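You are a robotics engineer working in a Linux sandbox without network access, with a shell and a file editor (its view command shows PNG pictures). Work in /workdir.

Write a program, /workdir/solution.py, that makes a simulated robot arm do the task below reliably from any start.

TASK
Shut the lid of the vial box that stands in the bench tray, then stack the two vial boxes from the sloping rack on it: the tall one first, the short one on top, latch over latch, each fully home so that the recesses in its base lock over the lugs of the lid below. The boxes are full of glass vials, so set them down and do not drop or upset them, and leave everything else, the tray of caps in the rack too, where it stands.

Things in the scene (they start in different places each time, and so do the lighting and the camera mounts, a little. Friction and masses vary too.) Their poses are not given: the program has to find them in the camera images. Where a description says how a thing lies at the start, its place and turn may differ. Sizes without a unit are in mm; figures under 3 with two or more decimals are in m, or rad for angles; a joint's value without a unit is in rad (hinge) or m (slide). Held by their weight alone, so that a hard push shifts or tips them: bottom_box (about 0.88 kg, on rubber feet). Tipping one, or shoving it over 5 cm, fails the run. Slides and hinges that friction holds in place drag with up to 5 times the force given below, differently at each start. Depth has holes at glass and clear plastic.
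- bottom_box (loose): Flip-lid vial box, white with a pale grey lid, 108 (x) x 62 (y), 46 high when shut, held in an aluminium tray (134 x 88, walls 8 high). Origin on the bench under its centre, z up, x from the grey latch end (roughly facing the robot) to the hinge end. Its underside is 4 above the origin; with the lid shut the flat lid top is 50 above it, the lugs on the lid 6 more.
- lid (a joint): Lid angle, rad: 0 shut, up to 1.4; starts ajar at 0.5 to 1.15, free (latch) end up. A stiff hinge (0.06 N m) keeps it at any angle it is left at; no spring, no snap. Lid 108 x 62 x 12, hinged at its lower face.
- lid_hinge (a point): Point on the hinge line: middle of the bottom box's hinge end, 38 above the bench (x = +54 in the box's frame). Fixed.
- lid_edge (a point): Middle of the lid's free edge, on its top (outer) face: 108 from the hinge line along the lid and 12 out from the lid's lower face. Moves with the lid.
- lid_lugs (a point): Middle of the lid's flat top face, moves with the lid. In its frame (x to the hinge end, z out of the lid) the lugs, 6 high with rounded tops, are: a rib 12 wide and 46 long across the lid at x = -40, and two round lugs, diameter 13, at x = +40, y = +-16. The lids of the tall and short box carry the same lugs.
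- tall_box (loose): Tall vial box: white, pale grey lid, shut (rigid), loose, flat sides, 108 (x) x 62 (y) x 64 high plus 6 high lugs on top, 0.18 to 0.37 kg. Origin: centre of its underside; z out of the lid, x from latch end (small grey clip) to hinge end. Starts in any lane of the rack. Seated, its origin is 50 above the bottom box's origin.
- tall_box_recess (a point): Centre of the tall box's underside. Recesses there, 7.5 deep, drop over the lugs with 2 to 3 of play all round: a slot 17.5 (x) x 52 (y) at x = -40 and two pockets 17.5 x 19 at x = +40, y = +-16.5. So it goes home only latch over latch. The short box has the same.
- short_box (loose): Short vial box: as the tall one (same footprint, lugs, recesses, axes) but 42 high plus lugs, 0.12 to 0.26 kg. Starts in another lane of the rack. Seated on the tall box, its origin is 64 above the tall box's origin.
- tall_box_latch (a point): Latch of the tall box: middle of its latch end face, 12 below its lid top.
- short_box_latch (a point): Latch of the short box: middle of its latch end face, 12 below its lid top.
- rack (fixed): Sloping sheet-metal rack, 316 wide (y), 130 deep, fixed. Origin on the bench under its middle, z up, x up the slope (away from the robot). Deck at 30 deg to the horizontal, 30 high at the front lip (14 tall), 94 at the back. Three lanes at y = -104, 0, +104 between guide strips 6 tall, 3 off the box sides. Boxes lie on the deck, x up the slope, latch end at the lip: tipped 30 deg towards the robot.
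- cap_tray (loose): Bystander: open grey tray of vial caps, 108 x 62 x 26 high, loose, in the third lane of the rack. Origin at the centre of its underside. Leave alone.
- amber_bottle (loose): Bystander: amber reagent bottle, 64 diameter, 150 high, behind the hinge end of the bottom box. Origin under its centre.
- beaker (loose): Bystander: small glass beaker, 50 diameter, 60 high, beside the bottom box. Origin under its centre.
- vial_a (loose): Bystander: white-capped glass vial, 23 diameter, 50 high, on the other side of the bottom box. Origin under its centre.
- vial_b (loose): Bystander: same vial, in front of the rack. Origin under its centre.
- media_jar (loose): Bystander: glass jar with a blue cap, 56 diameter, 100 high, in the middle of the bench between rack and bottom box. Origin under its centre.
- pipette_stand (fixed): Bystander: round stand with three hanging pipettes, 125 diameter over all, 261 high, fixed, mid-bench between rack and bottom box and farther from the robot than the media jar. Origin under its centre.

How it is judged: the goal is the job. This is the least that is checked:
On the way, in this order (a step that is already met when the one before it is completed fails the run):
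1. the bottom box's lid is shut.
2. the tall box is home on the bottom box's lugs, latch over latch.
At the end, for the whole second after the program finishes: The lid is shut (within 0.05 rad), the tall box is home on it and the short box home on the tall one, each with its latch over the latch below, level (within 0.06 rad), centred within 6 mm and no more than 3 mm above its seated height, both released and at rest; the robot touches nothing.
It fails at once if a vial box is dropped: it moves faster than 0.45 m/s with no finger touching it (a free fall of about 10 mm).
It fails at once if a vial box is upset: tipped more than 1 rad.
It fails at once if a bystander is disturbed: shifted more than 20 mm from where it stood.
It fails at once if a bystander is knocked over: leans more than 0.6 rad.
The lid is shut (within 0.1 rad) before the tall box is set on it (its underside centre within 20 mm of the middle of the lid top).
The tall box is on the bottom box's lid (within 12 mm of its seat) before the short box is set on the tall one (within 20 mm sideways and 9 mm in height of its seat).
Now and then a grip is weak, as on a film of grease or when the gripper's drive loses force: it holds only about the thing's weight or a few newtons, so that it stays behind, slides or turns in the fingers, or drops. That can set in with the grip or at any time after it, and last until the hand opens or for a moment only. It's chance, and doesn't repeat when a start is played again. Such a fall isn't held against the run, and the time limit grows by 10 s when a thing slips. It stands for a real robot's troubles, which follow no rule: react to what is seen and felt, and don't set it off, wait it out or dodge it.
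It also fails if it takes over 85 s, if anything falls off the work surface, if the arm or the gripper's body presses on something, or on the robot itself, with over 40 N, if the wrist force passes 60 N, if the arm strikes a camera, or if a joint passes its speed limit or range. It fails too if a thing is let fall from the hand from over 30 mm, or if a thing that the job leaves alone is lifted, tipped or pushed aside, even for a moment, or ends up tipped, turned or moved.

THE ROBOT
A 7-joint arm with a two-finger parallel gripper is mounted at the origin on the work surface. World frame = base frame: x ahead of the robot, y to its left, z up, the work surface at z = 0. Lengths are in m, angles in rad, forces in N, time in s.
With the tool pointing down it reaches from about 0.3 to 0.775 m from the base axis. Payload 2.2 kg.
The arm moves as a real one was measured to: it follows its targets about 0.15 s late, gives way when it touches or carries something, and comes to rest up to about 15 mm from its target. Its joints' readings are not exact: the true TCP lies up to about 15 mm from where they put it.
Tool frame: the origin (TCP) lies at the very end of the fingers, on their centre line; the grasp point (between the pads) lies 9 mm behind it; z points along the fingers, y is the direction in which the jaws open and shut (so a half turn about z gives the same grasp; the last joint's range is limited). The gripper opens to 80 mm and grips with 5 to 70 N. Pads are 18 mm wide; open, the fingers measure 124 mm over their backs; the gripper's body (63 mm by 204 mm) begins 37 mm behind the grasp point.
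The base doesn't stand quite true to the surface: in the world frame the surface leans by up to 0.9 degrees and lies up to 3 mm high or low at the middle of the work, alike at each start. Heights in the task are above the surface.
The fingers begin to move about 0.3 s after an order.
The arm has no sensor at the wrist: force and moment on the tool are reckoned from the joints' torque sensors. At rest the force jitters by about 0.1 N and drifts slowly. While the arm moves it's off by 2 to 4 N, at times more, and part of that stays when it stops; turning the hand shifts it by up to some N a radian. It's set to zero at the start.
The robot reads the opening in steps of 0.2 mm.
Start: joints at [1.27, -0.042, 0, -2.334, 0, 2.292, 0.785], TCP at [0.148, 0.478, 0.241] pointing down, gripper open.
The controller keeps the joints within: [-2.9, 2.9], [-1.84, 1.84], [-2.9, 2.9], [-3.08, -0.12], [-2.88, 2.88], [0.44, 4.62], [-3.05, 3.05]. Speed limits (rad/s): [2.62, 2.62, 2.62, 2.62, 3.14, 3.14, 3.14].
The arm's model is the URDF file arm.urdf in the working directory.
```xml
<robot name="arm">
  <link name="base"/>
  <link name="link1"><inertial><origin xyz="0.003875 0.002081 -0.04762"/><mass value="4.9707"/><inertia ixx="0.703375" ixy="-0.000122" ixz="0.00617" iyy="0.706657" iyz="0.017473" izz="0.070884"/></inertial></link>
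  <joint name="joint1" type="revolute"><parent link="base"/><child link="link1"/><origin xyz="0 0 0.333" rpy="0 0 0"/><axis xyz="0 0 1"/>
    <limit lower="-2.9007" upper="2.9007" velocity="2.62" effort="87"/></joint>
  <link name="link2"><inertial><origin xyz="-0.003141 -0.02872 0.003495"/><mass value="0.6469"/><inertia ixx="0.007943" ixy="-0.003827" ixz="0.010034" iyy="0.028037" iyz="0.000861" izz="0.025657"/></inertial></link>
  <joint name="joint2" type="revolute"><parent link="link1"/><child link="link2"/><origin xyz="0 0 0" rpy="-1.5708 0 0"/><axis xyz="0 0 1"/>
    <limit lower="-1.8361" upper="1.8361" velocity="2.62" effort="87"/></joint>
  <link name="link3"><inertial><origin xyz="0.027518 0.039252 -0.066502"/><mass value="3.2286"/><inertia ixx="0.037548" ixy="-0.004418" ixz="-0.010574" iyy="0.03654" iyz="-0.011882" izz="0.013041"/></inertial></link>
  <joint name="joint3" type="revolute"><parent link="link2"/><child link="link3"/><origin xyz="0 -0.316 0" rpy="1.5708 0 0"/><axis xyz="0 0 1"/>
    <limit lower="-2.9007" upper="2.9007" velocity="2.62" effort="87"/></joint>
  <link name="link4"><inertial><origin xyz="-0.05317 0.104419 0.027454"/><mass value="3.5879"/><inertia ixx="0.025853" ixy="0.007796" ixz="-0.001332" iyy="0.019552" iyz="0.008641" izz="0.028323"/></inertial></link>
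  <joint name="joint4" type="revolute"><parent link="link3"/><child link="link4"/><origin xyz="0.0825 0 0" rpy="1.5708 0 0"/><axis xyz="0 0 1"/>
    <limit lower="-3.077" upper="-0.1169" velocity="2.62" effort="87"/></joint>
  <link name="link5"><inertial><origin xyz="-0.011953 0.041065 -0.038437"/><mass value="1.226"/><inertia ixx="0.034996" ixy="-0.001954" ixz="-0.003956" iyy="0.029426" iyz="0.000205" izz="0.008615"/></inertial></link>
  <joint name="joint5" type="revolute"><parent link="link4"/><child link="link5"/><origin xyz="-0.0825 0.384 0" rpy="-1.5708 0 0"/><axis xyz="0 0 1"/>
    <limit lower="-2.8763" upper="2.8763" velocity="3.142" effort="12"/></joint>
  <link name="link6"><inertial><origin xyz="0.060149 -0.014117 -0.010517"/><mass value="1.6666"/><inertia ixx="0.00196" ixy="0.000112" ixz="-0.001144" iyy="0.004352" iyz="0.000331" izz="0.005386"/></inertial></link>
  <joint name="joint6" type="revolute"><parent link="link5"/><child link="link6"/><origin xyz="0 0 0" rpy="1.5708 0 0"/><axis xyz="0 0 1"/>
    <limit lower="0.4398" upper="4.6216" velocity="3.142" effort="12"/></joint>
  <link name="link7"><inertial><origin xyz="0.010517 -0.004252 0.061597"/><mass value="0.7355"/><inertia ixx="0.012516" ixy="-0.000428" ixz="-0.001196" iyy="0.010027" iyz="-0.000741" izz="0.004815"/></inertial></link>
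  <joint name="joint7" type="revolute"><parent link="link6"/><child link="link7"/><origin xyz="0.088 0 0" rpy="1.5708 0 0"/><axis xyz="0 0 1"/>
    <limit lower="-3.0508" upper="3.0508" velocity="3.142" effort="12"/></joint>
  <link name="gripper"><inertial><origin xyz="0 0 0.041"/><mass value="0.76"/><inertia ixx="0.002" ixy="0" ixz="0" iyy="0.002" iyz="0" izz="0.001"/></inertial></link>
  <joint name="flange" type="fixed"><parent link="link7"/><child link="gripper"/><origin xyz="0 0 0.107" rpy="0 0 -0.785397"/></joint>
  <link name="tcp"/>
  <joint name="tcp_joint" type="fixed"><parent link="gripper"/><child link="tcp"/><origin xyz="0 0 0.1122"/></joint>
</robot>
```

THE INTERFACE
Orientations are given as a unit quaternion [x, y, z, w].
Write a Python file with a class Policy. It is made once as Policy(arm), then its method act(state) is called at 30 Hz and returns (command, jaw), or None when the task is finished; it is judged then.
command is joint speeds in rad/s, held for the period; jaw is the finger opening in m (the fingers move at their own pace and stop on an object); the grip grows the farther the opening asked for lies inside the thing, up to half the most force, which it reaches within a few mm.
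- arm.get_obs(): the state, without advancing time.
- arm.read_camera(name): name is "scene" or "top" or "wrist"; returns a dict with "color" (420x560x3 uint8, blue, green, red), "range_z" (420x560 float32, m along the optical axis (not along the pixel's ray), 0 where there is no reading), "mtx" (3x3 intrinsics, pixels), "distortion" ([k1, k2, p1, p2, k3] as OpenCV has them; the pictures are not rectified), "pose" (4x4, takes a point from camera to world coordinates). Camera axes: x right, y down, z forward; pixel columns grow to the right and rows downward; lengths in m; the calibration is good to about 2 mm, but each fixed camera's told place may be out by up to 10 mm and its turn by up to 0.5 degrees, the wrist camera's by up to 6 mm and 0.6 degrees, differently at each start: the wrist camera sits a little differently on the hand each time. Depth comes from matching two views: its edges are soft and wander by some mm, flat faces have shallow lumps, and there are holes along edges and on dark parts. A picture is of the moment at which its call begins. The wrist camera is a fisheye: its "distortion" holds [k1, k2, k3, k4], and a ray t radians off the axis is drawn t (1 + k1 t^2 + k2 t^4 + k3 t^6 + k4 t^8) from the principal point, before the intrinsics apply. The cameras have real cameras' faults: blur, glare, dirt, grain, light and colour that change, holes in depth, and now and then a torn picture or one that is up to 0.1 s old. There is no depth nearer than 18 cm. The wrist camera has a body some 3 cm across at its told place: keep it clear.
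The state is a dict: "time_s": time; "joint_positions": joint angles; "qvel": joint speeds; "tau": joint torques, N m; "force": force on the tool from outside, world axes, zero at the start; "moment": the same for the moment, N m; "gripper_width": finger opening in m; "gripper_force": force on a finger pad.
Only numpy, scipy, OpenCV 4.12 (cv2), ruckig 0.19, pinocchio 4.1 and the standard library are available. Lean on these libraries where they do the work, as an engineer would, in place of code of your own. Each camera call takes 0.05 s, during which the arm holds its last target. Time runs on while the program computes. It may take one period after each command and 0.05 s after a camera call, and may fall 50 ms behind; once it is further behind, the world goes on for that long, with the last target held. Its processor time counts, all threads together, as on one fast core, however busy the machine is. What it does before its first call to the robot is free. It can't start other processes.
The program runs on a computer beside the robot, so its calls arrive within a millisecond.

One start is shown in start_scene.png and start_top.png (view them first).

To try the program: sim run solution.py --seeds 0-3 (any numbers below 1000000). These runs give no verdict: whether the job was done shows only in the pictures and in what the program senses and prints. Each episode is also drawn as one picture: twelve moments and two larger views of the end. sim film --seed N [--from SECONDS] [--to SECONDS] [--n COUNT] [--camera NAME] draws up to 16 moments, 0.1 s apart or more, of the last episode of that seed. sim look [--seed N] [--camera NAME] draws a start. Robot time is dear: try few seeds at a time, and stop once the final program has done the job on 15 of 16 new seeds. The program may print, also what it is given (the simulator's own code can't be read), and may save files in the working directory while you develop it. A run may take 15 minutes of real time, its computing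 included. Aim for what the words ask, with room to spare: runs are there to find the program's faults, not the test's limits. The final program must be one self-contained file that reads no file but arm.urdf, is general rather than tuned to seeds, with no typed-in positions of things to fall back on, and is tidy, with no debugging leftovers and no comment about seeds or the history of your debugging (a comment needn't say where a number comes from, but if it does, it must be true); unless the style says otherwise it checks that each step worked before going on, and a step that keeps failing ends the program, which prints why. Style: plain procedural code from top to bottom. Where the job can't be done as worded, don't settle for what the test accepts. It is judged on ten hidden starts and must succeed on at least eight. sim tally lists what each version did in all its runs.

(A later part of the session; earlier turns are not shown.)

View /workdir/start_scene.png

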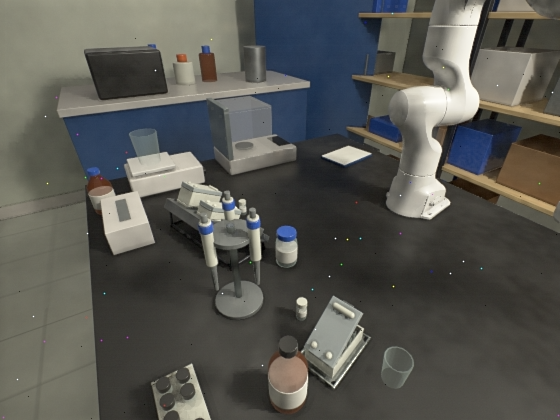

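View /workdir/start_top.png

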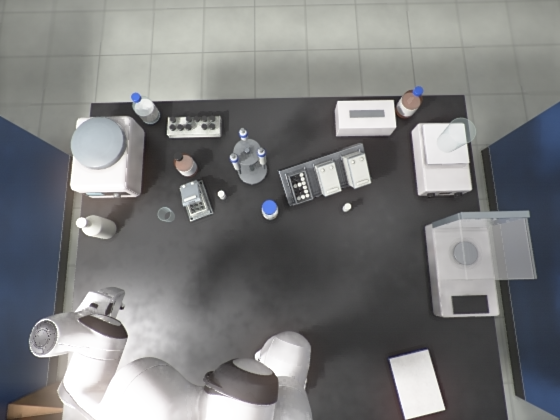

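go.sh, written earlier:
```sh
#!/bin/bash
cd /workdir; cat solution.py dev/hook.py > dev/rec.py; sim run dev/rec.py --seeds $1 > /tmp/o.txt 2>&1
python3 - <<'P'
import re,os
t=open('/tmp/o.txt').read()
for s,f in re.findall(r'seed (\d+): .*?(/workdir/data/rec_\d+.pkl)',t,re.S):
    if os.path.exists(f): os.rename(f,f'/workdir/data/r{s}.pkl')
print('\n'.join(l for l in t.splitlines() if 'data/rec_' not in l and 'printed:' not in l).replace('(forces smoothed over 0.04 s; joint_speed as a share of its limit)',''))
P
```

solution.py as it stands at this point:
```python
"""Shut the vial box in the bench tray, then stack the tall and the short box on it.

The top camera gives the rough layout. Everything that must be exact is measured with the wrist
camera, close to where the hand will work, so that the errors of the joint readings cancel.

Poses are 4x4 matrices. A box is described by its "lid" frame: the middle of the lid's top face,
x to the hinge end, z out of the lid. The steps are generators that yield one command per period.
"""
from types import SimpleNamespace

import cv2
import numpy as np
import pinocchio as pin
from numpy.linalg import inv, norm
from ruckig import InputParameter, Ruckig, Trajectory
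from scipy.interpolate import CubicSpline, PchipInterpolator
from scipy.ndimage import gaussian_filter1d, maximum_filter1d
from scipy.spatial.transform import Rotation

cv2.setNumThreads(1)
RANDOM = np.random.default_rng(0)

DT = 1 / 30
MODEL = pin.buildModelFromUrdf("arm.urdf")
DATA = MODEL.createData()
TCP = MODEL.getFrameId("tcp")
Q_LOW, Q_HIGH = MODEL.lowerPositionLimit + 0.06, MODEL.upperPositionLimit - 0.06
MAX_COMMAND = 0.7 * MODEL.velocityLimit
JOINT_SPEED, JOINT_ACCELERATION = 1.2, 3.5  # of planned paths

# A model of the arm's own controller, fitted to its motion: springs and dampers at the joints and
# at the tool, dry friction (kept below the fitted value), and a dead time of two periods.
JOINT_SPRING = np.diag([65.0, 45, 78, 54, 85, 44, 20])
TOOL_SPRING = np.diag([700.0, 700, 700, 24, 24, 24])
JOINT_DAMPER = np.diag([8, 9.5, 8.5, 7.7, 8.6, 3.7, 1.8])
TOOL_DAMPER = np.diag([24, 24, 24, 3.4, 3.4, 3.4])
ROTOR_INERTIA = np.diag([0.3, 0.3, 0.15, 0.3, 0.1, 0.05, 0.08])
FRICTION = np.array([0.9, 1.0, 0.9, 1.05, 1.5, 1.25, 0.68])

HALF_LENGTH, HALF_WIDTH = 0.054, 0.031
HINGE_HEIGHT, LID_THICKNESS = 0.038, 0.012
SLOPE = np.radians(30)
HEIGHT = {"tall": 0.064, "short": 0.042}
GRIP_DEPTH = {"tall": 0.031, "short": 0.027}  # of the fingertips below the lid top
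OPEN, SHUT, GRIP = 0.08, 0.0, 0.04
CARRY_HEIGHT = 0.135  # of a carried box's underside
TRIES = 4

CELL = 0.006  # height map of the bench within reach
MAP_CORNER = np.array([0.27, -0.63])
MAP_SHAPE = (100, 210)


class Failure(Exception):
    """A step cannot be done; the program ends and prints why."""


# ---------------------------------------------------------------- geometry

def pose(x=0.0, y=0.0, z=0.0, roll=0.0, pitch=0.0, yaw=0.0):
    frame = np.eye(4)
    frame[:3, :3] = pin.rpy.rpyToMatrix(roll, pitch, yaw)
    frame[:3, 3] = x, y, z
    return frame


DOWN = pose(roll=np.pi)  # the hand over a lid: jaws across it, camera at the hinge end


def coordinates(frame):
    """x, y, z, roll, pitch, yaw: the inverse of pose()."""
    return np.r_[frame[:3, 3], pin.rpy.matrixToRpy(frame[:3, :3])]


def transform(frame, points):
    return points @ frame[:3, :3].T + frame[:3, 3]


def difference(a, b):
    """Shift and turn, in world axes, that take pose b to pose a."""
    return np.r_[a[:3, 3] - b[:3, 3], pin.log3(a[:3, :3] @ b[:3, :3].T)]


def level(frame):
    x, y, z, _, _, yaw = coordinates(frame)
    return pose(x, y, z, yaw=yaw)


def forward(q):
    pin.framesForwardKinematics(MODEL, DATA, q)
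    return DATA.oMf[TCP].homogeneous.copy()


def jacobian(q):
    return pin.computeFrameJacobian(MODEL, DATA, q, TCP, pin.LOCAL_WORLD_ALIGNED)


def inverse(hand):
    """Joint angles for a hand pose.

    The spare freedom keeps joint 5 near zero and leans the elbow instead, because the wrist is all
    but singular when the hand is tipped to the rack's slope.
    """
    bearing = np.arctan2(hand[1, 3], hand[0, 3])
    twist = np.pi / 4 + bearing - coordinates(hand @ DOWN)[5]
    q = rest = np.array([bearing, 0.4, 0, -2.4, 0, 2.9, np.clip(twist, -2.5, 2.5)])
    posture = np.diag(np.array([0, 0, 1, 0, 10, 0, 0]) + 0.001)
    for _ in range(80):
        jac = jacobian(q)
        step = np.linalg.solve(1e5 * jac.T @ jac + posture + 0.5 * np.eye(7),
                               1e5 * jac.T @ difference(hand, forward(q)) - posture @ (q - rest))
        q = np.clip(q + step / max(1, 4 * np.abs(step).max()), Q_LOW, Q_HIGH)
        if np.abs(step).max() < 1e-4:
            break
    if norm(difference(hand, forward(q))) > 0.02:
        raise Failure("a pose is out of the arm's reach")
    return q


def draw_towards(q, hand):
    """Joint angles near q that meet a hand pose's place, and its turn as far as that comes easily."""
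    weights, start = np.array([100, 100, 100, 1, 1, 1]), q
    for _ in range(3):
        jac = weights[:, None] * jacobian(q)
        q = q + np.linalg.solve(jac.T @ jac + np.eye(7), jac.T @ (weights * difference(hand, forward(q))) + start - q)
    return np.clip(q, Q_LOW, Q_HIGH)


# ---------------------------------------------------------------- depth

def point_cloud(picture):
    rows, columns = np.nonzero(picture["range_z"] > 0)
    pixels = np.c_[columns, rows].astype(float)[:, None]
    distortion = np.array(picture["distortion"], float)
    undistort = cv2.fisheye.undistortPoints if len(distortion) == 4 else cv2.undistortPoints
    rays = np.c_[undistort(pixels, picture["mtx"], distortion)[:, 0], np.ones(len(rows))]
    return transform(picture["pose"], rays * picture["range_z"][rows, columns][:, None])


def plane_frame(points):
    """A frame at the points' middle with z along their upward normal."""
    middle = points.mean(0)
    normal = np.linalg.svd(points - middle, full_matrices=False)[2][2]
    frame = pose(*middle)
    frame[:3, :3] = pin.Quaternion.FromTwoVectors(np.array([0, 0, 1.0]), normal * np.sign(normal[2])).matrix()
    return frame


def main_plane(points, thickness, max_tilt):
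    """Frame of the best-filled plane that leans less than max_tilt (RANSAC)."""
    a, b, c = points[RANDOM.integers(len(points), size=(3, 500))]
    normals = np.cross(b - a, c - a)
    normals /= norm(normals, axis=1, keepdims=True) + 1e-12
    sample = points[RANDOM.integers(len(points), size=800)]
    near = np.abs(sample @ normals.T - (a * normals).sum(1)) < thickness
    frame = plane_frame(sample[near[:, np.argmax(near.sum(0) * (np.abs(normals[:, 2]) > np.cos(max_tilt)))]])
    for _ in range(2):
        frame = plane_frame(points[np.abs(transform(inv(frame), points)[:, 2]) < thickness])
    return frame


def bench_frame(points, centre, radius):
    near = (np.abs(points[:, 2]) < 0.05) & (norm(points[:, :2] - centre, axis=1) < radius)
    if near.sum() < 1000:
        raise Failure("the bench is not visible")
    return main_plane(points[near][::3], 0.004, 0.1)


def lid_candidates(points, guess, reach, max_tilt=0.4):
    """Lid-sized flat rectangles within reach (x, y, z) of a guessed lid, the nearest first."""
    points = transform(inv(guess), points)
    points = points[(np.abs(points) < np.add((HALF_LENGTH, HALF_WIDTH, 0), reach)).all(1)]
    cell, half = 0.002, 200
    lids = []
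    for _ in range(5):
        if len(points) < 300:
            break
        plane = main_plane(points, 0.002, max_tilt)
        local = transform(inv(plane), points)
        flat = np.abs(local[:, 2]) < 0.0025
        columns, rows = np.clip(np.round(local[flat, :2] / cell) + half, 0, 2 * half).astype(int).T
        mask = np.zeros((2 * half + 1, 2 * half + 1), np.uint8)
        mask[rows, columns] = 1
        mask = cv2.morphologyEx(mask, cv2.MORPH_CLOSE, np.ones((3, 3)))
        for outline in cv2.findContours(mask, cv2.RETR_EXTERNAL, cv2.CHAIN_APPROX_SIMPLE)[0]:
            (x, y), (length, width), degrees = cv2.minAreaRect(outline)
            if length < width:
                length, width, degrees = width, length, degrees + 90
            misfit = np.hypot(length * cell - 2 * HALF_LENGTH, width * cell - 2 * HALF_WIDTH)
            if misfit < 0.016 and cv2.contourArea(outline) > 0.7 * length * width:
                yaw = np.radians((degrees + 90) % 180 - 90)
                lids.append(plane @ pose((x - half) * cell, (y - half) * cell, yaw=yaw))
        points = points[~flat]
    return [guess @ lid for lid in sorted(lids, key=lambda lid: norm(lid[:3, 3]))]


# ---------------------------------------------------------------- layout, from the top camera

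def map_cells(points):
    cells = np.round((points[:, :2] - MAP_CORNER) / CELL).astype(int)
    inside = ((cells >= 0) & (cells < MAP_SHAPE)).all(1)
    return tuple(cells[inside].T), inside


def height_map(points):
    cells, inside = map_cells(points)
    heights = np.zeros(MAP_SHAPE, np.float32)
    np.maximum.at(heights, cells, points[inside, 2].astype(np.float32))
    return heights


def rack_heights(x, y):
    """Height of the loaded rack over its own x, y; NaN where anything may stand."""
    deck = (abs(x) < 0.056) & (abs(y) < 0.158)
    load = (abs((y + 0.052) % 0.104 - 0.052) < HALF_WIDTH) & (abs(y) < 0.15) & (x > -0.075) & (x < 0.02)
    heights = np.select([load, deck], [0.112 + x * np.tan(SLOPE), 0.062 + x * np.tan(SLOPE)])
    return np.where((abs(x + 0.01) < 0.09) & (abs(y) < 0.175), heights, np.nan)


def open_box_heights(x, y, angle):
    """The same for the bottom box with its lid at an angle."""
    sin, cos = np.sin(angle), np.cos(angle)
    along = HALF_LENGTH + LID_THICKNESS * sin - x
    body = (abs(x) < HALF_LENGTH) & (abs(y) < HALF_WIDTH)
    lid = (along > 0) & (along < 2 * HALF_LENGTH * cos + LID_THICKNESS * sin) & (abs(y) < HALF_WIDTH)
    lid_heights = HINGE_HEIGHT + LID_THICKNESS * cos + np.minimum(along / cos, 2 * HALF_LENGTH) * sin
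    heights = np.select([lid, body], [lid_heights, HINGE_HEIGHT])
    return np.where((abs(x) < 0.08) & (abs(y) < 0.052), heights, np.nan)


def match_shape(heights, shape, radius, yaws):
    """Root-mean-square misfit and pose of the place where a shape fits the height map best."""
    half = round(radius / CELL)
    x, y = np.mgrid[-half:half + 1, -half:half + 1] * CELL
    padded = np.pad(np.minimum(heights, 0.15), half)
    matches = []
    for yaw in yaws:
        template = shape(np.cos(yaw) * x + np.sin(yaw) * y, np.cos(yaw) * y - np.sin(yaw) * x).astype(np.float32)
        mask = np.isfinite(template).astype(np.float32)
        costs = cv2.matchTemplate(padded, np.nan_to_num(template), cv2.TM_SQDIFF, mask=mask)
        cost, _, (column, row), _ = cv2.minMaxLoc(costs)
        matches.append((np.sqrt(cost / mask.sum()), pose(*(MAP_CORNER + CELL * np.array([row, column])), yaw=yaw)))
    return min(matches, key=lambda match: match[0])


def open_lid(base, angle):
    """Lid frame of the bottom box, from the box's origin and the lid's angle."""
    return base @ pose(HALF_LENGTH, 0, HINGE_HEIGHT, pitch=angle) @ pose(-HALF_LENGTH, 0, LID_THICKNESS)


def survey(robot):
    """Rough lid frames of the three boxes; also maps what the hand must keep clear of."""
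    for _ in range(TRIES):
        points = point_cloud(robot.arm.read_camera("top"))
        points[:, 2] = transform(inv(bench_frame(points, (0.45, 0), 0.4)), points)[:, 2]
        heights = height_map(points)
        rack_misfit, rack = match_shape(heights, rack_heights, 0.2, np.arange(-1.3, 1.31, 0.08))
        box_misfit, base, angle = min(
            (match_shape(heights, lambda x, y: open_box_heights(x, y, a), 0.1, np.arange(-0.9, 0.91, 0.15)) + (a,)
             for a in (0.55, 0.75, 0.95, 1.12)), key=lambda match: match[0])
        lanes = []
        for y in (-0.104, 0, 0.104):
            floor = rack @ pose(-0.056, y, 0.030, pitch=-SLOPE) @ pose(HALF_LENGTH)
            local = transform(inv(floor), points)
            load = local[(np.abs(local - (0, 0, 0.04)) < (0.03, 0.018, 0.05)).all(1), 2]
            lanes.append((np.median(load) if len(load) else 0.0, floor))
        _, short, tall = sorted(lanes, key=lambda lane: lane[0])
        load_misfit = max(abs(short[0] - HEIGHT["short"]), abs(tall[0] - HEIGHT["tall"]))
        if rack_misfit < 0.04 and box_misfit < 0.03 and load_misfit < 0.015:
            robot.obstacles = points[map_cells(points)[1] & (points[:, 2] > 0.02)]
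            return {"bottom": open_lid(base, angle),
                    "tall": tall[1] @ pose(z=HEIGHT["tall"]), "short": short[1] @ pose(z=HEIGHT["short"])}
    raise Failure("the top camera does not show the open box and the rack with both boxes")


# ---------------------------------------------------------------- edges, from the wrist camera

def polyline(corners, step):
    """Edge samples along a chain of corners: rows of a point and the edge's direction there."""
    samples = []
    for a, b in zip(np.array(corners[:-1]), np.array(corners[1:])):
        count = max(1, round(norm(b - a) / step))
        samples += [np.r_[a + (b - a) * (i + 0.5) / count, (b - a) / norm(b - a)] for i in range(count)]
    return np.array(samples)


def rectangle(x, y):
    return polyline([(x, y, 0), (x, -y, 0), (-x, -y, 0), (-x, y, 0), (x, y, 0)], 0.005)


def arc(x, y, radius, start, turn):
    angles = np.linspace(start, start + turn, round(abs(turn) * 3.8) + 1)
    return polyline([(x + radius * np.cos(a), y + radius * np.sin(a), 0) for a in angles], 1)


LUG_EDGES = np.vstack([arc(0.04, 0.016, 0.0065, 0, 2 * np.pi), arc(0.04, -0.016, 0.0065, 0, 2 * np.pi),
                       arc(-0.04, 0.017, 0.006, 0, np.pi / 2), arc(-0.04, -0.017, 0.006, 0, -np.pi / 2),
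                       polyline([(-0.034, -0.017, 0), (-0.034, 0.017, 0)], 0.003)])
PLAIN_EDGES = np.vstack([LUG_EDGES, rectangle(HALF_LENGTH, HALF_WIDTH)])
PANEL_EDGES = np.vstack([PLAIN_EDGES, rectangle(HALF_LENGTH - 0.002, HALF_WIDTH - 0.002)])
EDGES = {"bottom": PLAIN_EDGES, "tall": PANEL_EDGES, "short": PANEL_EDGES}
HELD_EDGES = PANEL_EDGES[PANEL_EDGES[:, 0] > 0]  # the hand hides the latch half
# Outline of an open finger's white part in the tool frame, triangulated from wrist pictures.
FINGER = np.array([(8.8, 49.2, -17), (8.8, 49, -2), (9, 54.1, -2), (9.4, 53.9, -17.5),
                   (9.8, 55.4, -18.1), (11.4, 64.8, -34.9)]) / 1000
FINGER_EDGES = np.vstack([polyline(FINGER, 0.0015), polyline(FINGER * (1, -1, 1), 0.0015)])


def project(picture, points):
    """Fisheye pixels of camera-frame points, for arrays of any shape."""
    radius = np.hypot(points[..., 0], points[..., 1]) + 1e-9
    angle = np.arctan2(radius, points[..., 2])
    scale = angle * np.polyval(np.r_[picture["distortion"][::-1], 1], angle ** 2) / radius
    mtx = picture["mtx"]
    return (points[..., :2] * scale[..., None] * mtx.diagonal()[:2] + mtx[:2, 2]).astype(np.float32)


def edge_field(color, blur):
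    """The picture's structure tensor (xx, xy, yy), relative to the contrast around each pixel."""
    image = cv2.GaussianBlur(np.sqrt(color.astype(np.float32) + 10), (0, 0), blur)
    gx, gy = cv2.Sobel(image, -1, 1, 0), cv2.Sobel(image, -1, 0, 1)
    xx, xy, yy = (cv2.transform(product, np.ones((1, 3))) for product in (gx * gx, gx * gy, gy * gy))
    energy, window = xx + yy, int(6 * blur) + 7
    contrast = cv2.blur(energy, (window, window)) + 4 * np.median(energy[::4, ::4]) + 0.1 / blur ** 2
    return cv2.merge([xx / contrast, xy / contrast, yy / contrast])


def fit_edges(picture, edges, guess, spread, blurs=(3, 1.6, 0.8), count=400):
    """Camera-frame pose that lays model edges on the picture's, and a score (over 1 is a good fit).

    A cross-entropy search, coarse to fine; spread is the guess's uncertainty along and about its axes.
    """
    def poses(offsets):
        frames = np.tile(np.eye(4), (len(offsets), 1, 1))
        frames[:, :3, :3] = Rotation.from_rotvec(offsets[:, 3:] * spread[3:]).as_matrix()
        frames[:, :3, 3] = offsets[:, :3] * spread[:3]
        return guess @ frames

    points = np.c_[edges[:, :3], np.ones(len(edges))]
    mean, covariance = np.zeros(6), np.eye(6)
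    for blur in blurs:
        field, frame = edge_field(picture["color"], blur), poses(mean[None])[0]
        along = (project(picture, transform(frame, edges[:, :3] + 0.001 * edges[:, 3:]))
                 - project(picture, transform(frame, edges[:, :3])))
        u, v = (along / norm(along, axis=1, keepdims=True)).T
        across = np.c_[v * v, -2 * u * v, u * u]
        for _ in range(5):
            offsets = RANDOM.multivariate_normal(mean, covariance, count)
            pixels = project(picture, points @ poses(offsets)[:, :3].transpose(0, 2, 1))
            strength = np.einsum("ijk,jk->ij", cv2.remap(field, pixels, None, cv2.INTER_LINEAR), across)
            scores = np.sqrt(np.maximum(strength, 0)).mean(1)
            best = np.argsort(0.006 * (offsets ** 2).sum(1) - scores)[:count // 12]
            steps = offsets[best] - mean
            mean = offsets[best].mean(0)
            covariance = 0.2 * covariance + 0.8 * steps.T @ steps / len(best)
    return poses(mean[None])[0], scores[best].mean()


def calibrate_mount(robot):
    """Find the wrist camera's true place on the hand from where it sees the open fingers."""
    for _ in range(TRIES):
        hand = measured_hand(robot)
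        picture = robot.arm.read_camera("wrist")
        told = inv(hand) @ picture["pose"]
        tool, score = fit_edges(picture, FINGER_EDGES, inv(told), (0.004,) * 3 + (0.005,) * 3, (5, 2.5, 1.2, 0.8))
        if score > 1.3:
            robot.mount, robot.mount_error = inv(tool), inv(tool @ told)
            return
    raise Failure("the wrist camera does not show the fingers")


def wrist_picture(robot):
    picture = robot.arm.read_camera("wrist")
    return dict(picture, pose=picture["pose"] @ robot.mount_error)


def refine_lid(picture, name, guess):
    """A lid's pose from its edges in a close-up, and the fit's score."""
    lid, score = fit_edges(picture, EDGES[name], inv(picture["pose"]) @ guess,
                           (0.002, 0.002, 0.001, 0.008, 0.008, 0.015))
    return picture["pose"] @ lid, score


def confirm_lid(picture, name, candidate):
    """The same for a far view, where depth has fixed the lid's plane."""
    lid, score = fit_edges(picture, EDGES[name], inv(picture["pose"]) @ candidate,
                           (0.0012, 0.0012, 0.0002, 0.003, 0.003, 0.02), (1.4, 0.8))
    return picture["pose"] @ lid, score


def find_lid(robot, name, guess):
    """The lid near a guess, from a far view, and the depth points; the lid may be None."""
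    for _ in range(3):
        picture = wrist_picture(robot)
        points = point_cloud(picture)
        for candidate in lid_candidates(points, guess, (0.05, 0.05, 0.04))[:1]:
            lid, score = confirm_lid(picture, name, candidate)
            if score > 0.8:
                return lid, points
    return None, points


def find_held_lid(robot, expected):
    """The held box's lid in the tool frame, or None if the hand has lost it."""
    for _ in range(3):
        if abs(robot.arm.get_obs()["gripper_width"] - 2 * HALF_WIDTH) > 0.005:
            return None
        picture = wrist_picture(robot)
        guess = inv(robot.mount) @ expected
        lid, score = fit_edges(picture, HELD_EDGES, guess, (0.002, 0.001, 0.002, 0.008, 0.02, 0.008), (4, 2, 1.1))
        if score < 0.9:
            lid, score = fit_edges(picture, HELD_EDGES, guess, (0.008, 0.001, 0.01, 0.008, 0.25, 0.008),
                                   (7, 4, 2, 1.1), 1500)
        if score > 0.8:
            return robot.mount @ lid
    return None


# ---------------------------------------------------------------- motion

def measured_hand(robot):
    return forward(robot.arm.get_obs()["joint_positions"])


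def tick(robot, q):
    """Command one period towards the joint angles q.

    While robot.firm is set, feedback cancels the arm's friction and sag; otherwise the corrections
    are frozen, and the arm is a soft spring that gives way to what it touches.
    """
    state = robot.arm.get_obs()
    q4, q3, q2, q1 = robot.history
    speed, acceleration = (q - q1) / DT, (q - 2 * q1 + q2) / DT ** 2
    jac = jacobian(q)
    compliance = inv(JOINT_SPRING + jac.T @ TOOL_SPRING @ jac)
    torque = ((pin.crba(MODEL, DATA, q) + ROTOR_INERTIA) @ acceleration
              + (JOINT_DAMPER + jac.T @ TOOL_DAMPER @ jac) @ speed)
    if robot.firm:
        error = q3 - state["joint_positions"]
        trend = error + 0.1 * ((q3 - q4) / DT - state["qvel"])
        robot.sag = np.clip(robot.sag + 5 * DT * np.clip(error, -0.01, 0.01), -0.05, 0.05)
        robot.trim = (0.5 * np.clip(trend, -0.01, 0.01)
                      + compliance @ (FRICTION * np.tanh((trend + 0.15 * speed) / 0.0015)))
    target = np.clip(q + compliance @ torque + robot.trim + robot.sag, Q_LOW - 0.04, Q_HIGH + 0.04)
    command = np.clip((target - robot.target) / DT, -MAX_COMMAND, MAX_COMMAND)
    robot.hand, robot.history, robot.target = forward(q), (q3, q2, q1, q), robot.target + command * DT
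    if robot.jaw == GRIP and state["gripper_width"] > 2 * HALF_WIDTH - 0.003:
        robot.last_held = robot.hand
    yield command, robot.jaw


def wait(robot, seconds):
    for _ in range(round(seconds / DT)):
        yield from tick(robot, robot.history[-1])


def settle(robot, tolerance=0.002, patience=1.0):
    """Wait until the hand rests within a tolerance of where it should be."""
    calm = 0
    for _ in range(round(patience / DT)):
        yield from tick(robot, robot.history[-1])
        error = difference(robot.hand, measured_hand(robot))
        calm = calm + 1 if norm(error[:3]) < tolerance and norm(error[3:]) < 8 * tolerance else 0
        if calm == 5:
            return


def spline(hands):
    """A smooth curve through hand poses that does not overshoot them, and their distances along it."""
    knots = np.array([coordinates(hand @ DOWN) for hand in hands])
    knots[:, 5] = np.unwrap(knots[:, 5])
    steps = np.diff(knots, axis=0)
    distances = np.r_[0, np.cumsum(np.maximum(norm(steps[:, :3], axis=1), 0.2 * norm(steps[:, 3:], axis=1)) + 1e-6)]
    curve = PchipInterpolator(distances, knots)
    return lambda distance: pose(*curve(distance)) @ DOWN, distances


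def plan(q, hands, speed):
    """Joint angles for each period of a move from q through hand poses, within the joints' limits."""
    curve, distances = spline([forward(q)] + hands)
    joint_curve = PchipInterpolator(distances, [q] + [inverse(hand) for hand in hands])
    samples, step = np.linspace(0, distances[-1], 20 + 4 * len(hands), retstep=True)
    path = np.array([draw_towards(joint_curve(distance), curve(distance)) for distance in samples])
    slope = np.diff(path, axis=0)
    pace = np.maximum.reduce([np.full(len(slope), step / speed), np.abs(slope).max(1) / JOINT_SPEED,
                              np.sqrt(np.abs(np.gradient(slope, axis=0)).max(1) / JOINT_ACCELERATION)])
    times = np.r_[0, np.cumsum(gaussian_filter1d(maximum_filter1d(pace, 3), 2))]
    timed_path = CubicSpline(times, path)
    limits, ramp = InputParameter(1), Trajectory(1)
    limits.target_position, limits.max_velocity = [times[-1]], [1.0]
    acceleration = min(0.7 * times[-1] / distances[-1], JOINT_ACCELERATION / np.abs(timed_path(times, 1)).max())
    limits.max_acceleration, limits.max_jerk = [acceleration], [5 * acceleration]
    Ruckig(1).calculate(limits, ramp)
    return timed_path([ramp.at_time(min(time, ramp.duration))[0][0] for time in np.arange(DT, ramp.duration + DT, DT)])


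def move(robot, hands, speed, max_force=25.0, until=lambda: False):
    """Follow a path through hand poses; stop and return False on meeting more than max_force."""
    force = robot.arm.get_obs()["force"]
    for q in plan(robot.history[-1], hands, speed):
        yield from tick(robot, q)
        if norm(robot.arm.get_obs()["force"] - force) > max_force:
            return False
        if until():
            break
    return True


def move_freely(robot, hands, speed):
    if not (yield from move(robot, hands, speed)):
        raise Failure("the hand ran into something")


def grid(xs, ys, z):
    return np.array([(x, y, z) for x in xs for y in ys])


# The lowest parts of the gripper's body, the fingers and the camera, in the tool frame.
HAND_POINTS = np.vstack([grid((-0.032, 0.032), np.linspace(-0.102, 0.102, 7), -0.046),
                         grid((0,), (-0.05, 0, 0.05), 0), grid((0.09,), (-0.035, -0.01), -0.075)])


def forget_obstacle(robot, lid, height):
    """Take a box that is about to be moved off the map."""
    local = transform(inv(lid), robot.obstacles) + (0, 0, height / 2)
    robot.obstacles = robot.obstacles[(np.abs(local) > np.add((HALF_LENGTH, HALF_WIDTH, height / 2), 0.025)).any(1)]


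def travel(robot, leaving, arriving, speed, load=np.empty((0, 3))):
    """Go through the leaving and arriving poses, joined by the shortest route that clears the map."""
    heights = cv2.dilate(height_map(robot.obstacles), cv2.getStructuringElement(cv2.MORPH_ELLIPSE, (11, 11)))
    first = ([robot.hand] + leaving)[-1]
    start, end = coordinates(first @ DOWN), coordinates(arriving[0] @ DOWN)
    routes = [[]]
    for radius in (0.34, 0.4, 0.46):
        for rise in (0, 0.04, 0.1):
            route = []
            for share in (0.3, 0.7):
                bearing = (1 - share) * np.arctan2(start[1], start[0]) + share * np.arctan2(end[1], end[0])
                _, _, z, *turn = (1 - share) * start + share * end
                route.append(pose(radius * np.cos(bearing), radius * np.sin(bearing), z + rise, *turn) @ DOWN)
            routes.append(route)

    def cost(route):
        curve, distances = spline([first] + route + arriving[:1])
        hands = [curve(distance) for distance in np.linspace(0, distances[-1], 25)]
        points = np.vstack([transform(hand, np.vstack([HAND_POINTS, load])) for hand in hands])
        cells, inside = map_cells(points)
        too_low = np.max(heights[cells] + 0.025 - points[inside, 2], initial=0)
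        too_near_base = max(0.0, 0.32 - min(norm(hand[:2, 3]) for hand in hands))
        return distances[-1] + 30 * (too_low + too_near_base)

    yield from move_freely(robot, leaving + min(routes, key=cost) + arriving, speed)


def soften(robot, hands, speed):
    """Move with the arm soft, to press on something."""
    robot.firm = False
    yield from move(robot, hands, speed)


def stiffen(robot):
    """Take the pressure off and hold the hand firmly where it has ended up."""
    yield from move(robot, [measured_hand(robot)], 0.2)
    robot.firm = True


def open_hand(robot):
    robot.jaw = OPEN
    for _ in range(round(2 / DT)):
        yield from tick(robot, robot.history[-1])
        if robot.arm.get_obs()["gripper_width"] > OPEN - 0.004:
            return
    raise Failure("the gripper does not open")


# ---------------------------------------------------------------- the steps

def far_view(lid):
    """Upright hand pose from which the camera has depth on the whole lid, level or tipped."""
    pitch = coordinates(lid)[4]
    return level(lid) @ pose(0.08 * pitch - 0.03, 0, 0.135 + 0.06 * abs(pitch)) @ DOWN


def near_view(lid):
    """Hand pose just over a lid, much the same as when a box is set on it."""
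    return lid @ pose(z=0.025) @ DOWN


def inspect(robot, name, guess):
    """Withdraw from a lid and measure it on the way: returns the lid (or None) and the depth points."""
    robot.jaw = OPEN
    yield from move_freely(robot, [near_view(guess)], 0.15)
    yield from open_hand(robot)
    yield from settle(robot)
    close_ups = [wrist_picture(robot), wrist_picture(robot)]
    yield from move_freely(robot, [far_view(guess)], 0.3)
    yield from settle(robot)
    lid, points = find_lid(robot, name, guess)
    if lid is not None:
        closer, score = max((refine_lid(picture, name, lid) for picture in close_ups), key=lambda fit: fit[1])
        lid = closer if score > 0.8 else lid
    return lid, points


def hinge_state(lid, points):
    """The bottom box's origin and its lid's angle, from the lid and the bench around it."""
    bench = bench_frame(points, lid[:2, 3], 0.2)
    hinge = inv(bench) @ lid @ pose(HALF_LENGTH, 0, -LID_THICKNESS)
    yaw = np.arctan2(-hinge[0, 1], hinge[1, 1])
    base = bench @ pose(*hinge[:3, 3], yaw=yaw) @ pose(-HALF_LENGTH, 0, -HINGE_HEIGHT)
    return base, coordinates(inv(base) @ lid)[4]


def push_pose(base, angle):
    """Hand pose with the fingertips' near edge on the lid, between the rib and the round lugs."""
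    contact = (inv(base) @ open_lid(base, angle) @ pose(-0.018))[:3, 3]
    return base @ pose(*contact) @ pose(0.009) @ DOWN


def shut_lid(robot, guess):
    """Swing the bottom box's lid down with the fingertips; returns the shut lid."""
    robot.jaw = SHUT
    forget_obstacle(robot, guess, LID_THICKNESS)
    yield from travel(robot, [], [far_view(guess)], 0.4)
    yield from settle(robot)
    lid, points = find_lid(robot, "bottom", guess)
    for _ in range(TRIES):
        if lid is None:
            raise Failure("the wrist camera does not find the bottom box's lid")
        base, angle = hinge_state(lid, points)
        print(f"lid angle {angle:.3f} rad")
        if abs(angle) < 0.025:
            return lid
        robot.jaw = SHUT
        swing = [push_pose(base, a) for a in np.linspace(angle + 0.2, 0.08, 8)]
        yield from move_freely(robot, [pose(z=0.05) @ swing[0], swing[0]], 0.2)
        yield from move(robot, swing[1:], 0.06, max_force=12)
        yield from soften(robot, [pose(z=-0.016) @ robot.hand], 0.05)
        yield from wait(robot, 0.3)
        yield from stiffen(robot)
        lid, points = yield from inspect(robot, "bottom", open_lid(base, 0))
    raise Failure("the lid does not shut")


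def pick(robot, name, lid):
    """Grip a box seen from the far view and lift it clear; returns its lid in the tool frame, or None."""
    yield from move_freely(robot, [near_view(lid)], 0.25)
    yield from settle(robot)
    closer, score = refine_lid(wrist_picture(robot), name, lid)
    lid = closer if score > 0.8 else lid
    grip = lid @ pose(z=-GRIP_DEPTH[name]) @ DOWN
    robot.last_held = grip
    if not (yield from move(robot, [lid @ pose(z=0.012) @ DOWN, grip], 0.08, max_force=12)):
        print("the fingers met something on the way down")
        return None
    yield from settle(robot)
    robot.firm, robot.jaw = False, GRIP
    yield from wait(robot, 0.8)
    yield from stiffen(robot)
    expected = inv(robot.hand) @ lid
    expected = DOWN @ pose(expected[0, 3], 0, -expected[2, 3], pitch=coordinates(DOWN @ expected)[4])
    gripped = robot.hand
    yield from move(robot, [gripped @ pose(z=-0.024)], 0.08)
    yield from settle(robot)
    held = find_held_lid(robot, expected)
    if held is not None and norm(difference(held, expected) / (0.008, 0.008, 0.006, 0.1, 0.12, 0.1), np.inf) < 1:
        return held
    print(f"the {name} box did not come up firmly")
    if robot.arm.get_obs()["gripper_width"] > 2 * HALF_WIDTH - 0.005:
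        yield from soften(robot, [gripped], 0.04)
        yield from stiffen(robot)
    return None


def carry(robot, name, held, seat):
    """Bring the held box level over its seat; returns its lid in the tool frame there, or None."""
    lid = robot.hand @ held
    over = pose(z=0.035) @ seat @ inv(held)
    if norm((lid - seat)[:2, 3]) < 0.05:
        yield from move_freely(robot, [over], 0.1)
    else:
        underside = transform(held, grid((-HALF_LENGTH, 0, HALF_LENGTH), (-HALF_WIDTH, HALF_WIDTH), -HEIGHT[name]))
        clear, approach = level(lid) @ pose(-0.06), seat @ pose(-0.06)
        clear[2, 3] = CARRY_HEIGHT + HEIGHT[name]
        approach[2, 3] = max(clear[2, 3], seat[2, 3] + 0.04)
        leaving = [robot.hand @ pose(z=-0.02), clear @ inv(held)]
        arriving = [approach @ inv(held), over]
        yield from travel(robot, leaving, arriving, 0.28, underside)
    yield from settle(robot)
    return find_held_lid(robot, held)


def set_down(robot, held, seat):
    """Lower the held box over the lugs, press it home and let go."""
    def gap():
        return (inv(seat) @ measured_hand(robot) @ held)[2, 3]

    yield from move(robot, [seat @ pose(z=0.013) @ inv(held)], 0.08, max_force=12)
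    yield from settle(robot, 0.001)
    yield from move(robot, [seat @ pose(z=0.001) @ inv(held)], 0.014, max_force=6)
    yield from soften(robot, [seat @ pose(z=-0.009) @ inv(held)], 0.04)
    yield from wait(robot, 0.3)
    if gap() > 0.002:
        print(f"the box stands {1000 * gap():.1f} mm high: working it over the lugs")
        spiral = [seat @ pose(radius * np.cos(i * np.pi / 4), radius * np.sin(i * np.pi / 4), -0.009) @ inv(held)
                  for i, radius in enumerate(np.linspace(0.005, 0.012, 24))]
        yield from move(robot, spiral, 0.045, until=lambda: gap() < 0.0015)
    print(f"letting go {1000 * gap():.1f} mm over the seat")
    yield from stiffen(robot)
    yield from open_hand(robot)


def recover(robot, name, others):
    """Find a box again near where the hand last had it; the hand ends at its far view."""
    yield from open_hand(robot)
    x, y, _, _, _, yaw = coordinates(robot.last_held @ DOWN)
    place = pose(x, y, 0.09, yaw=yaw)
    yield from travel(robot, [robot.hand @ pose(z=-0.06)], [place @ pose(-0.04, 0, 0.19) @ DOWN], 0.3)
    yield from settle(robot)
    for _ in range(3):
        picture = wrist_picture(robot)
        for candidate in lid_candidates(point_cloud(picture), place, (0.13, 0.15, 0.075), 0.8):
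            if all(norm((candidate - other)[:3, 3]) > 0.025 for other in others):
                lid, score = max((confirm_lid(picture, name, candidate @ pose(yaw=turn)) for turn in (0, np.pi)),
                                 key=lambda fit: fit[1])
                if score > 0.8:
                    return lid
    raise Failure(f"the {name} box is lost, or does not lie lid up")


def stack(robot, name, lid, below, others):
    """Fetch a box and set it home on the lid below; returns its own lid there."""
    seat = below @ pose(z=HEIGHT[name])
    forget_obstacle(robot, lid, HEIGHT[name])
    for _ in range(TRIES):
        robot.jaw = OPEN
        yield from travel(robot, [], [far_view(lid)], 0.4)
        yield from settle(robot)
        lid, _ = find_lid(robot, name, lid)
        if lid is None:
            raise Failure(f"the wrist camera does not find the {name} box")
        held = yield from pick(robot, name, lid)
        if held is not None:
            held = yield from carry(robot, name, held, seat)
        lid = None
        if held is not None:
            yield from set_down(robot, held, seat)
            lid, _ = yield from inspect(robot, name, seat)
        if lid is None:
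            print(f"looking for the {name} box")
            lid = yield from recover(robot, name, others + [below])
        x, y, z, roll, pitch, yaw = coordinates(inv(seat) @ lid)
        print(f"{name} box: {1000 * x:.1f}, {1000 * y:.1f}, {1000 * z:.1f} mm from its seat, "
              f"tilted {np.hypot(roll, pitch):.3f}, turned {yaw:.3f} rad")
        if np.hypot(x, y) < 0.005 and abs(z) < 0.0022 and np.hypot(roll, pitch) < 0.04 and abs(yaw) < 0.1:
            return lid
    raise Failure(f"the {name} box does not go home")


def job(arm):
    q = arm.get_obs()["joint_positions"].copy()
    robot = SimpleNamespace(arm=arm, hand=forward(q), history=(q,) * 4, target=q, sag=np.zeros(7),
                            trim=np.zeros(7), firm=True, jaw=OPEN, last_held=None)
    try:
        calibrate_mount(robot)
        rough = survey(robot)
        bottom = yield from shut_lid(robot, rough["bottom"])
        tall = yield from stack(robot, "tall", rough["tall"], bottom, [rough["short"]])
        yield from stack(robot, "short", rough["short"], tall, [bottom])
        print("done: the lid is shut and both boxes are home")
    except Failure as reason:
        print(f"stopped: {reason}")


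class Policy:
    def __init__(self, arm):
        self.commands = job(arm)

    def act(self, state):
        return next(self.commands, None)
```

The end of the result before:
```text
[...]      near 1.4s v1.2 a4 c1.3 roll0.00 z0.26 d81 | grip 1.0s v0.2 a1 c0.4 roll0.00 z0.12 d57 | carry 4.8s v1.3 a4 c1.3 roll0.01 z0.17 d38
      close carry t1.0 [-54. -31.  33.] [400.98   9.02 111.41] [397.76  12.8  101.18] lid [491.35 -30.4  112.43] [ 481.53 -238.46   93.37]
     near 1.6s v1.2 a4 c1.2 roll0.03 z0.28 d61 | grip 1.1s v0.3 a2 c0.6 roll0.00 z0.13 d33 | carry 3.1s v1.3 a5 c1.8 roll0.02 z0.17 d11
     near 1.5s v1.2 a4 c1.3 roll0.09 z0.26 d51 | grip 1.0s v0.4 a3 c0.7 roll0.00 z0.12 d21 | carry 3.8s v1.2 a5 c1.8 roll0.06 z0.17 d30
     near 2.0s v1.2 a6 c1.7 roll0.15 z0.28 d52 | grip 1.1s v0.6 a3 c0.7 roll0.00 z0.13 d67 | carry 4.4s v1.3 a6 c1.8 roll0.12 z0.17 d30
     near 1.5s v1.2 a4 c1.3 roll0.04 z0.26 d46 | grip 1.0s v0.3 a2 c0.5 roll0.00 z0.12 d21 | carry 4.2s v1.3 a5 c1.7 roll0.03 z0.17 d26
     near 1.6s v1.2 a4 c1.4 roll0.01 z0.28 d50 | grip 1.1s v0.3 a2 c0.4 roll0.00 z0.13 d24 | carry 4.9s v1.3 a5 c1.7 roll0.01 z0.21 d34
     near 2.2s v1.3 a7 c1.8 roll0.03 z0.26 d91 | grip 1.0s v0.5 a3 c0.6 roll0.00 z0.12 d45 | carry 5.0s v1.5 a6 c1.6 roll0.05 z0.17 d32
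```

```bash
cd /workdir; python3 - <<'E'
s=open('solution.py').read()
def between(a,b,new):
    global s
    i=s.index(a); j=s.index(b,i); s=s[:i]+new+s[j:]
def rep(a,b):
    global s
    assert a in s,a
    s=s.replace(a,b)
rep("[100, 100, 100, 1, 1, 1]","[100, 100, 100, 1.5, 1.5, 1.5]")
between("        clear, approach =","        yield from travel(robot, leaving",'''        raised, clear, approach = level(lid), level(lid) @ pose(-0.04), seat @ pose(-0.06)
        clear[2, 3] = CARRY_HEIGHT + HEIGHT[name]
        raised[2, 3] = clear[2, 3] - 0.006
        approach[2, 3] = max(clear[2, 3], seat[2, 3] + 0.04)
        leaving = [raised @ pose(pitch=coordinates(lid)[4] / 2) @ inv(held), clear @ inv(held)]
        arriving = [approach @ inv(held), over]
''')
between("def pick(","    robot.last_held = grip",'''def choose_grip(name, lid, points):
    """Hand pose in the lid's frame: square over the middle, unless something is near the gripper's body."""
    points = transform(inv(lid), points)
    points = points[(np.abs(points[:, :2]) > (HALF_LENGTH + 0.01, HALF_WIDTH + 0.01)).any(1)]

    def room(grip):
        beyond = np.abs(transform(inv(grip), points) + (0, 0, 0.096)) - (0.032, 0.102, 0.05)
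        return min(np.partition(norm(np.maximum(beyond, 0), axis=1), 10)[10], 0.012)

    return max((pose(shift, 0, shift - GRIP_DEPTH[name], pitch=pitch) @ DOWN
                for shift, pitch in ((0, 0), (0.004, 0), (0.006, 0.12))), key=room)


def pick(robot, name, lid, points):
    """Grip a box seen from the far view and lift it clear; returns its lid in the tool frame, or None."""
    offset = choose_grip(name, lid, points)
    yield from move_freely(robot, [near_view(lid)], 0.25)
    yield from settle(robot)
    closer, score = refine_lid(wrist_picture(robot), name, lid)
    lid = closer if score > 0.8 else lid
    grip = lid @ offset
''')
rep("[lid @ pose(z=0.012) @ DOWN, grip]","[lid @ pose(z=0.04) @ offset, grip]")
between("    expected = inv(robot.hand) @ lid","    yield from settle(robot)\n    held",'''    gripped, expected = robot.hand, inv(offset)
    yield from move(robot, [lid @ pose(z=0.024) @ inv(lid) @ gripped], 0.08)
''')
rep("(0.008, 0.008, 0.006, 0.1, 0.12, 0.1)","(0.01, 0.01, 0.008, 0.1, 0.12, 0.1)")
rep("        lid, _ = find_lid(robot, name, lid)","        lid, points = find_lid(robot, name, lid)")
rep("pick(robot, name, lid)\n","pick(robot, name, lid, points)\n")
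open('solution.py','w').write(s)
E
OMP_NUM_THREADS=1 python3 dev/t4.py "(0,1,4,7,10,11)" | sed 's/ r0\.[0-9]*//g; s/far [^|]*|//' | grep -v start; dev/go.sh 0-3
```

```text
      close carry t3.9 [-0. -0. 33.] [ 472.3  -240.97   86.38] [ 467.3  -246.77   79.7 ] lid [599.81 319.77 112.43] [559.61 223.23  93.37]
     near 1.3s v1.2 a4 c1.3 roll0.01 z0.28 d53 | grip 1.1s v0.2 a1 c0.3 roll0.00 z0.13 d21 | carry 4.3s v1.4 a7 c1.5 roll0.01 z0.17 d10
     near 1.4s v1.2 a4 c1.3 roll0.01 z0.26 d81 | grip 1.0s v0.3 a2 c0.4 roll0.00 z0.12 d74 | carry 4.1s v1.4 a7 c1.7 roll0.01 z0.17 d37
      close grip t1.3 [ -32. -102.  -46.] [417.56   7.32 109.41] [407.03  13.45 102.92] lid [466.66 -88.77 112.43] [ 492.06 -190.22   93.37]
     near 1.9s v1.2 a5 c1.3 roll0.20 z0.28 d48 | grip 1.3s v0.9 a3 c1.1 roll0.00 z0.13 d14 | carry 4.8s v1.3 a4 c1.4 roll0.10 z0.17 d27
     near 1.5s v1.2 a5 c1.4 roll0.10 z0.26 d48 | grip 1.1s v0.5 a3 c0.7 roll0.00 z0.12 d22 | carry 4.6s v1.5 a5 c1.8 roll0.05 z0.17 d29
     near 1.9s v1.2 a5 c1.3 roll0.18 z0.28 d50 | grip 1.3s v0.8 a3 c1.0 roll0.00 z0.13 d27 | carry 3.9s v1.3 a4 c1.8 roll0.09 z0.17 d28
     near 1.7s v1.2 a3 c1.3 roll0.07 z0.26 d56 | grip 1.1s v0.5 a3 c0.7 roll0.00 z0.12 d53 | carry 2.8s v1.2 a6 c1.8 roll0.03 z0.17 d44
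     near 1.6s v1.2 a4 c1.2 roll0.03 z0.28 d61 | grip 1.1s v0.3 a2 c0.6 roll0.00 z0.13 d33 | carry 2.9s v1.2 a6 c1.7 roll0.01 z0.17 d31
     near 1.5s v1.2 a4 c1.3 roll0.08 z0.26 d51 | grip 1.1s v0.4 a3 c0.7 roll0.00 z0.12 d21 | carry 3.6s v1.4 a8 c1.7 roll0.01 z0.17 d30
     near 2.2s v1.3 a9 c1.8 roll0.13 z0.28 d52 | grip 1.1s v0.6 a3 c0.7 roll0.00 z0.13 d67 | carry 4.9s v1.6 a5 c1.7 roll0.02 z0.17 d30
     near 1.5s v1.2 a4 c1.4 roll0.03 z0.26 d46 | grip 1.0s v0.3 a2 c0.5 roll0.00 z0.12 d21 | carry 3.9s v1.4 a5 c1.7 roll0.03 z0.17 d26
     near 1.6s v1.2 a4 c1.3 roll0.02 z0.28 d50 | grip 1.1s v0.3 a2 c0.4 roll0.00 z0.13 d24 | carry 4.7s v1.5 a5 c1.8 roll0.01 z0.21 d34
     near 2.4s v1.4 a8 c1.8 roll0.06 z0.26 d91 | grip 1.0s v0.5 a3 c0.6 roll0.00 z0.12 d45 | carry 5.7s v1.7 a4 c1.8 roll0.04 z0.17 d35
seed 0: ran (50.85 s, 2.85 s of it while the program computed)
  peaks : {'wrist_N': 15.56, 'joint_speed': 0.57}
      4.4 lid angle 0.870 rad
     11.4 lid angle -0.001 rad
     26.9 letting go 1.6 mm over the seat
     30.8 tall box: 0.1, -2.1, 1.6 mm from its seat, tilted 0.005, turned 0.001 rad
     45.7 letting go 0.5 mm over the seat
     49.5 short box: -0.9, -1.8, -0.2 mm from its seat, tilted 0.002, turned -0.004 rad
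     49.5 done: the lid is shut and both boxes are home
seed 1: ran (74.96 s, 3.09 s of it while the program computed)
  peaks : {'wrist_N': 11.34, 'joint_speed': 0.58}
      3.0 lid angle 0.914 rad
     10.1 lid angle 0.009 rad
     25.7 letting go 1.9 mm over the seat
     29.4 tall box: 1.3, 0.5, 2.2 mm from its seat, tilted 0.012, turned -0.001 rad
     38.2 letting go 1.9 mm over the seat
     41.8 tall box: 1.3, 0.7, 2.3 mm from its seat, tilted 0.011, turned -0.005 rad
     50.9 letting go 1.9 mm over the seat
     54.5 tall box: 0.0, 0.4, 1.8 mm from its seat, tilted 0.018, turned -0.004 rad
     70.0 letting go 0.3 mm over the seat
     73.6 short box: 1.1, -0.0, 0.3 mm from its seat, tilted 0.007, turned -0.003 rad
     73.6 done: the lid is shut and both boxes are home
seed 2: ran (54.09 s, 2.56 s of it while the program computed)
  peaks : {'wrist_N': 13.92, 'joint_speed': 0.68}
      4.4 lid angle 1.083 rad
     11.8 lid angle -0.002 rad
     29.6 letting go 1.6 mm over the seat
     33.3 tall box: 1.4, -2.4, 1.7 mm from its seat, tilted 0.006, turned -0.001 rad
     48.9 letting go 0.7 mm over the seat
     52.7 short box: 1.5, -1.1, -0.4 mm from its seat, tilted 0.003, turned -0.002 rad
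     52.7 done: the lid is shut and both boxes are home
seed 3: ran (56.37 s, 2.27 s of it while the program computed)
  peaks : {'wrist_N': 20.31, 'joint_speed': 0.56}
      3.6 lid angle 1.039 rad
     10.9 lid angle -0.000 rad
     25.2 the box stands 3.9 mm high: working it over the lugs
     28.9 letting go 3.9 mm over the seat
     32.6 tall box: 3.4, 2.9, 1.3 mm from its seat, tilted 0.007, turned -0.008 rad
     47.6 the box stands 2.3 mm high: working it over the lugs
     51.3 letting go 2.0 mm over the seat
     55.0 short box: 2.8, -1.9, -0.1 mm from its seat, tilted 0.001, turned -0.010 rad
     55.0 done: the lid is shut and both boxes are home
seed 0 drawn, picture: /workdir/pics/film_19_0.png
seed 1 drawn, picture: /workdir/pics/film_19_1.png
seed 2 drawn, picture: /workdir/pics/film_19_2.png
seed 3 drawn, picture: /workdir/pics/film_19_3.png
4 run
```

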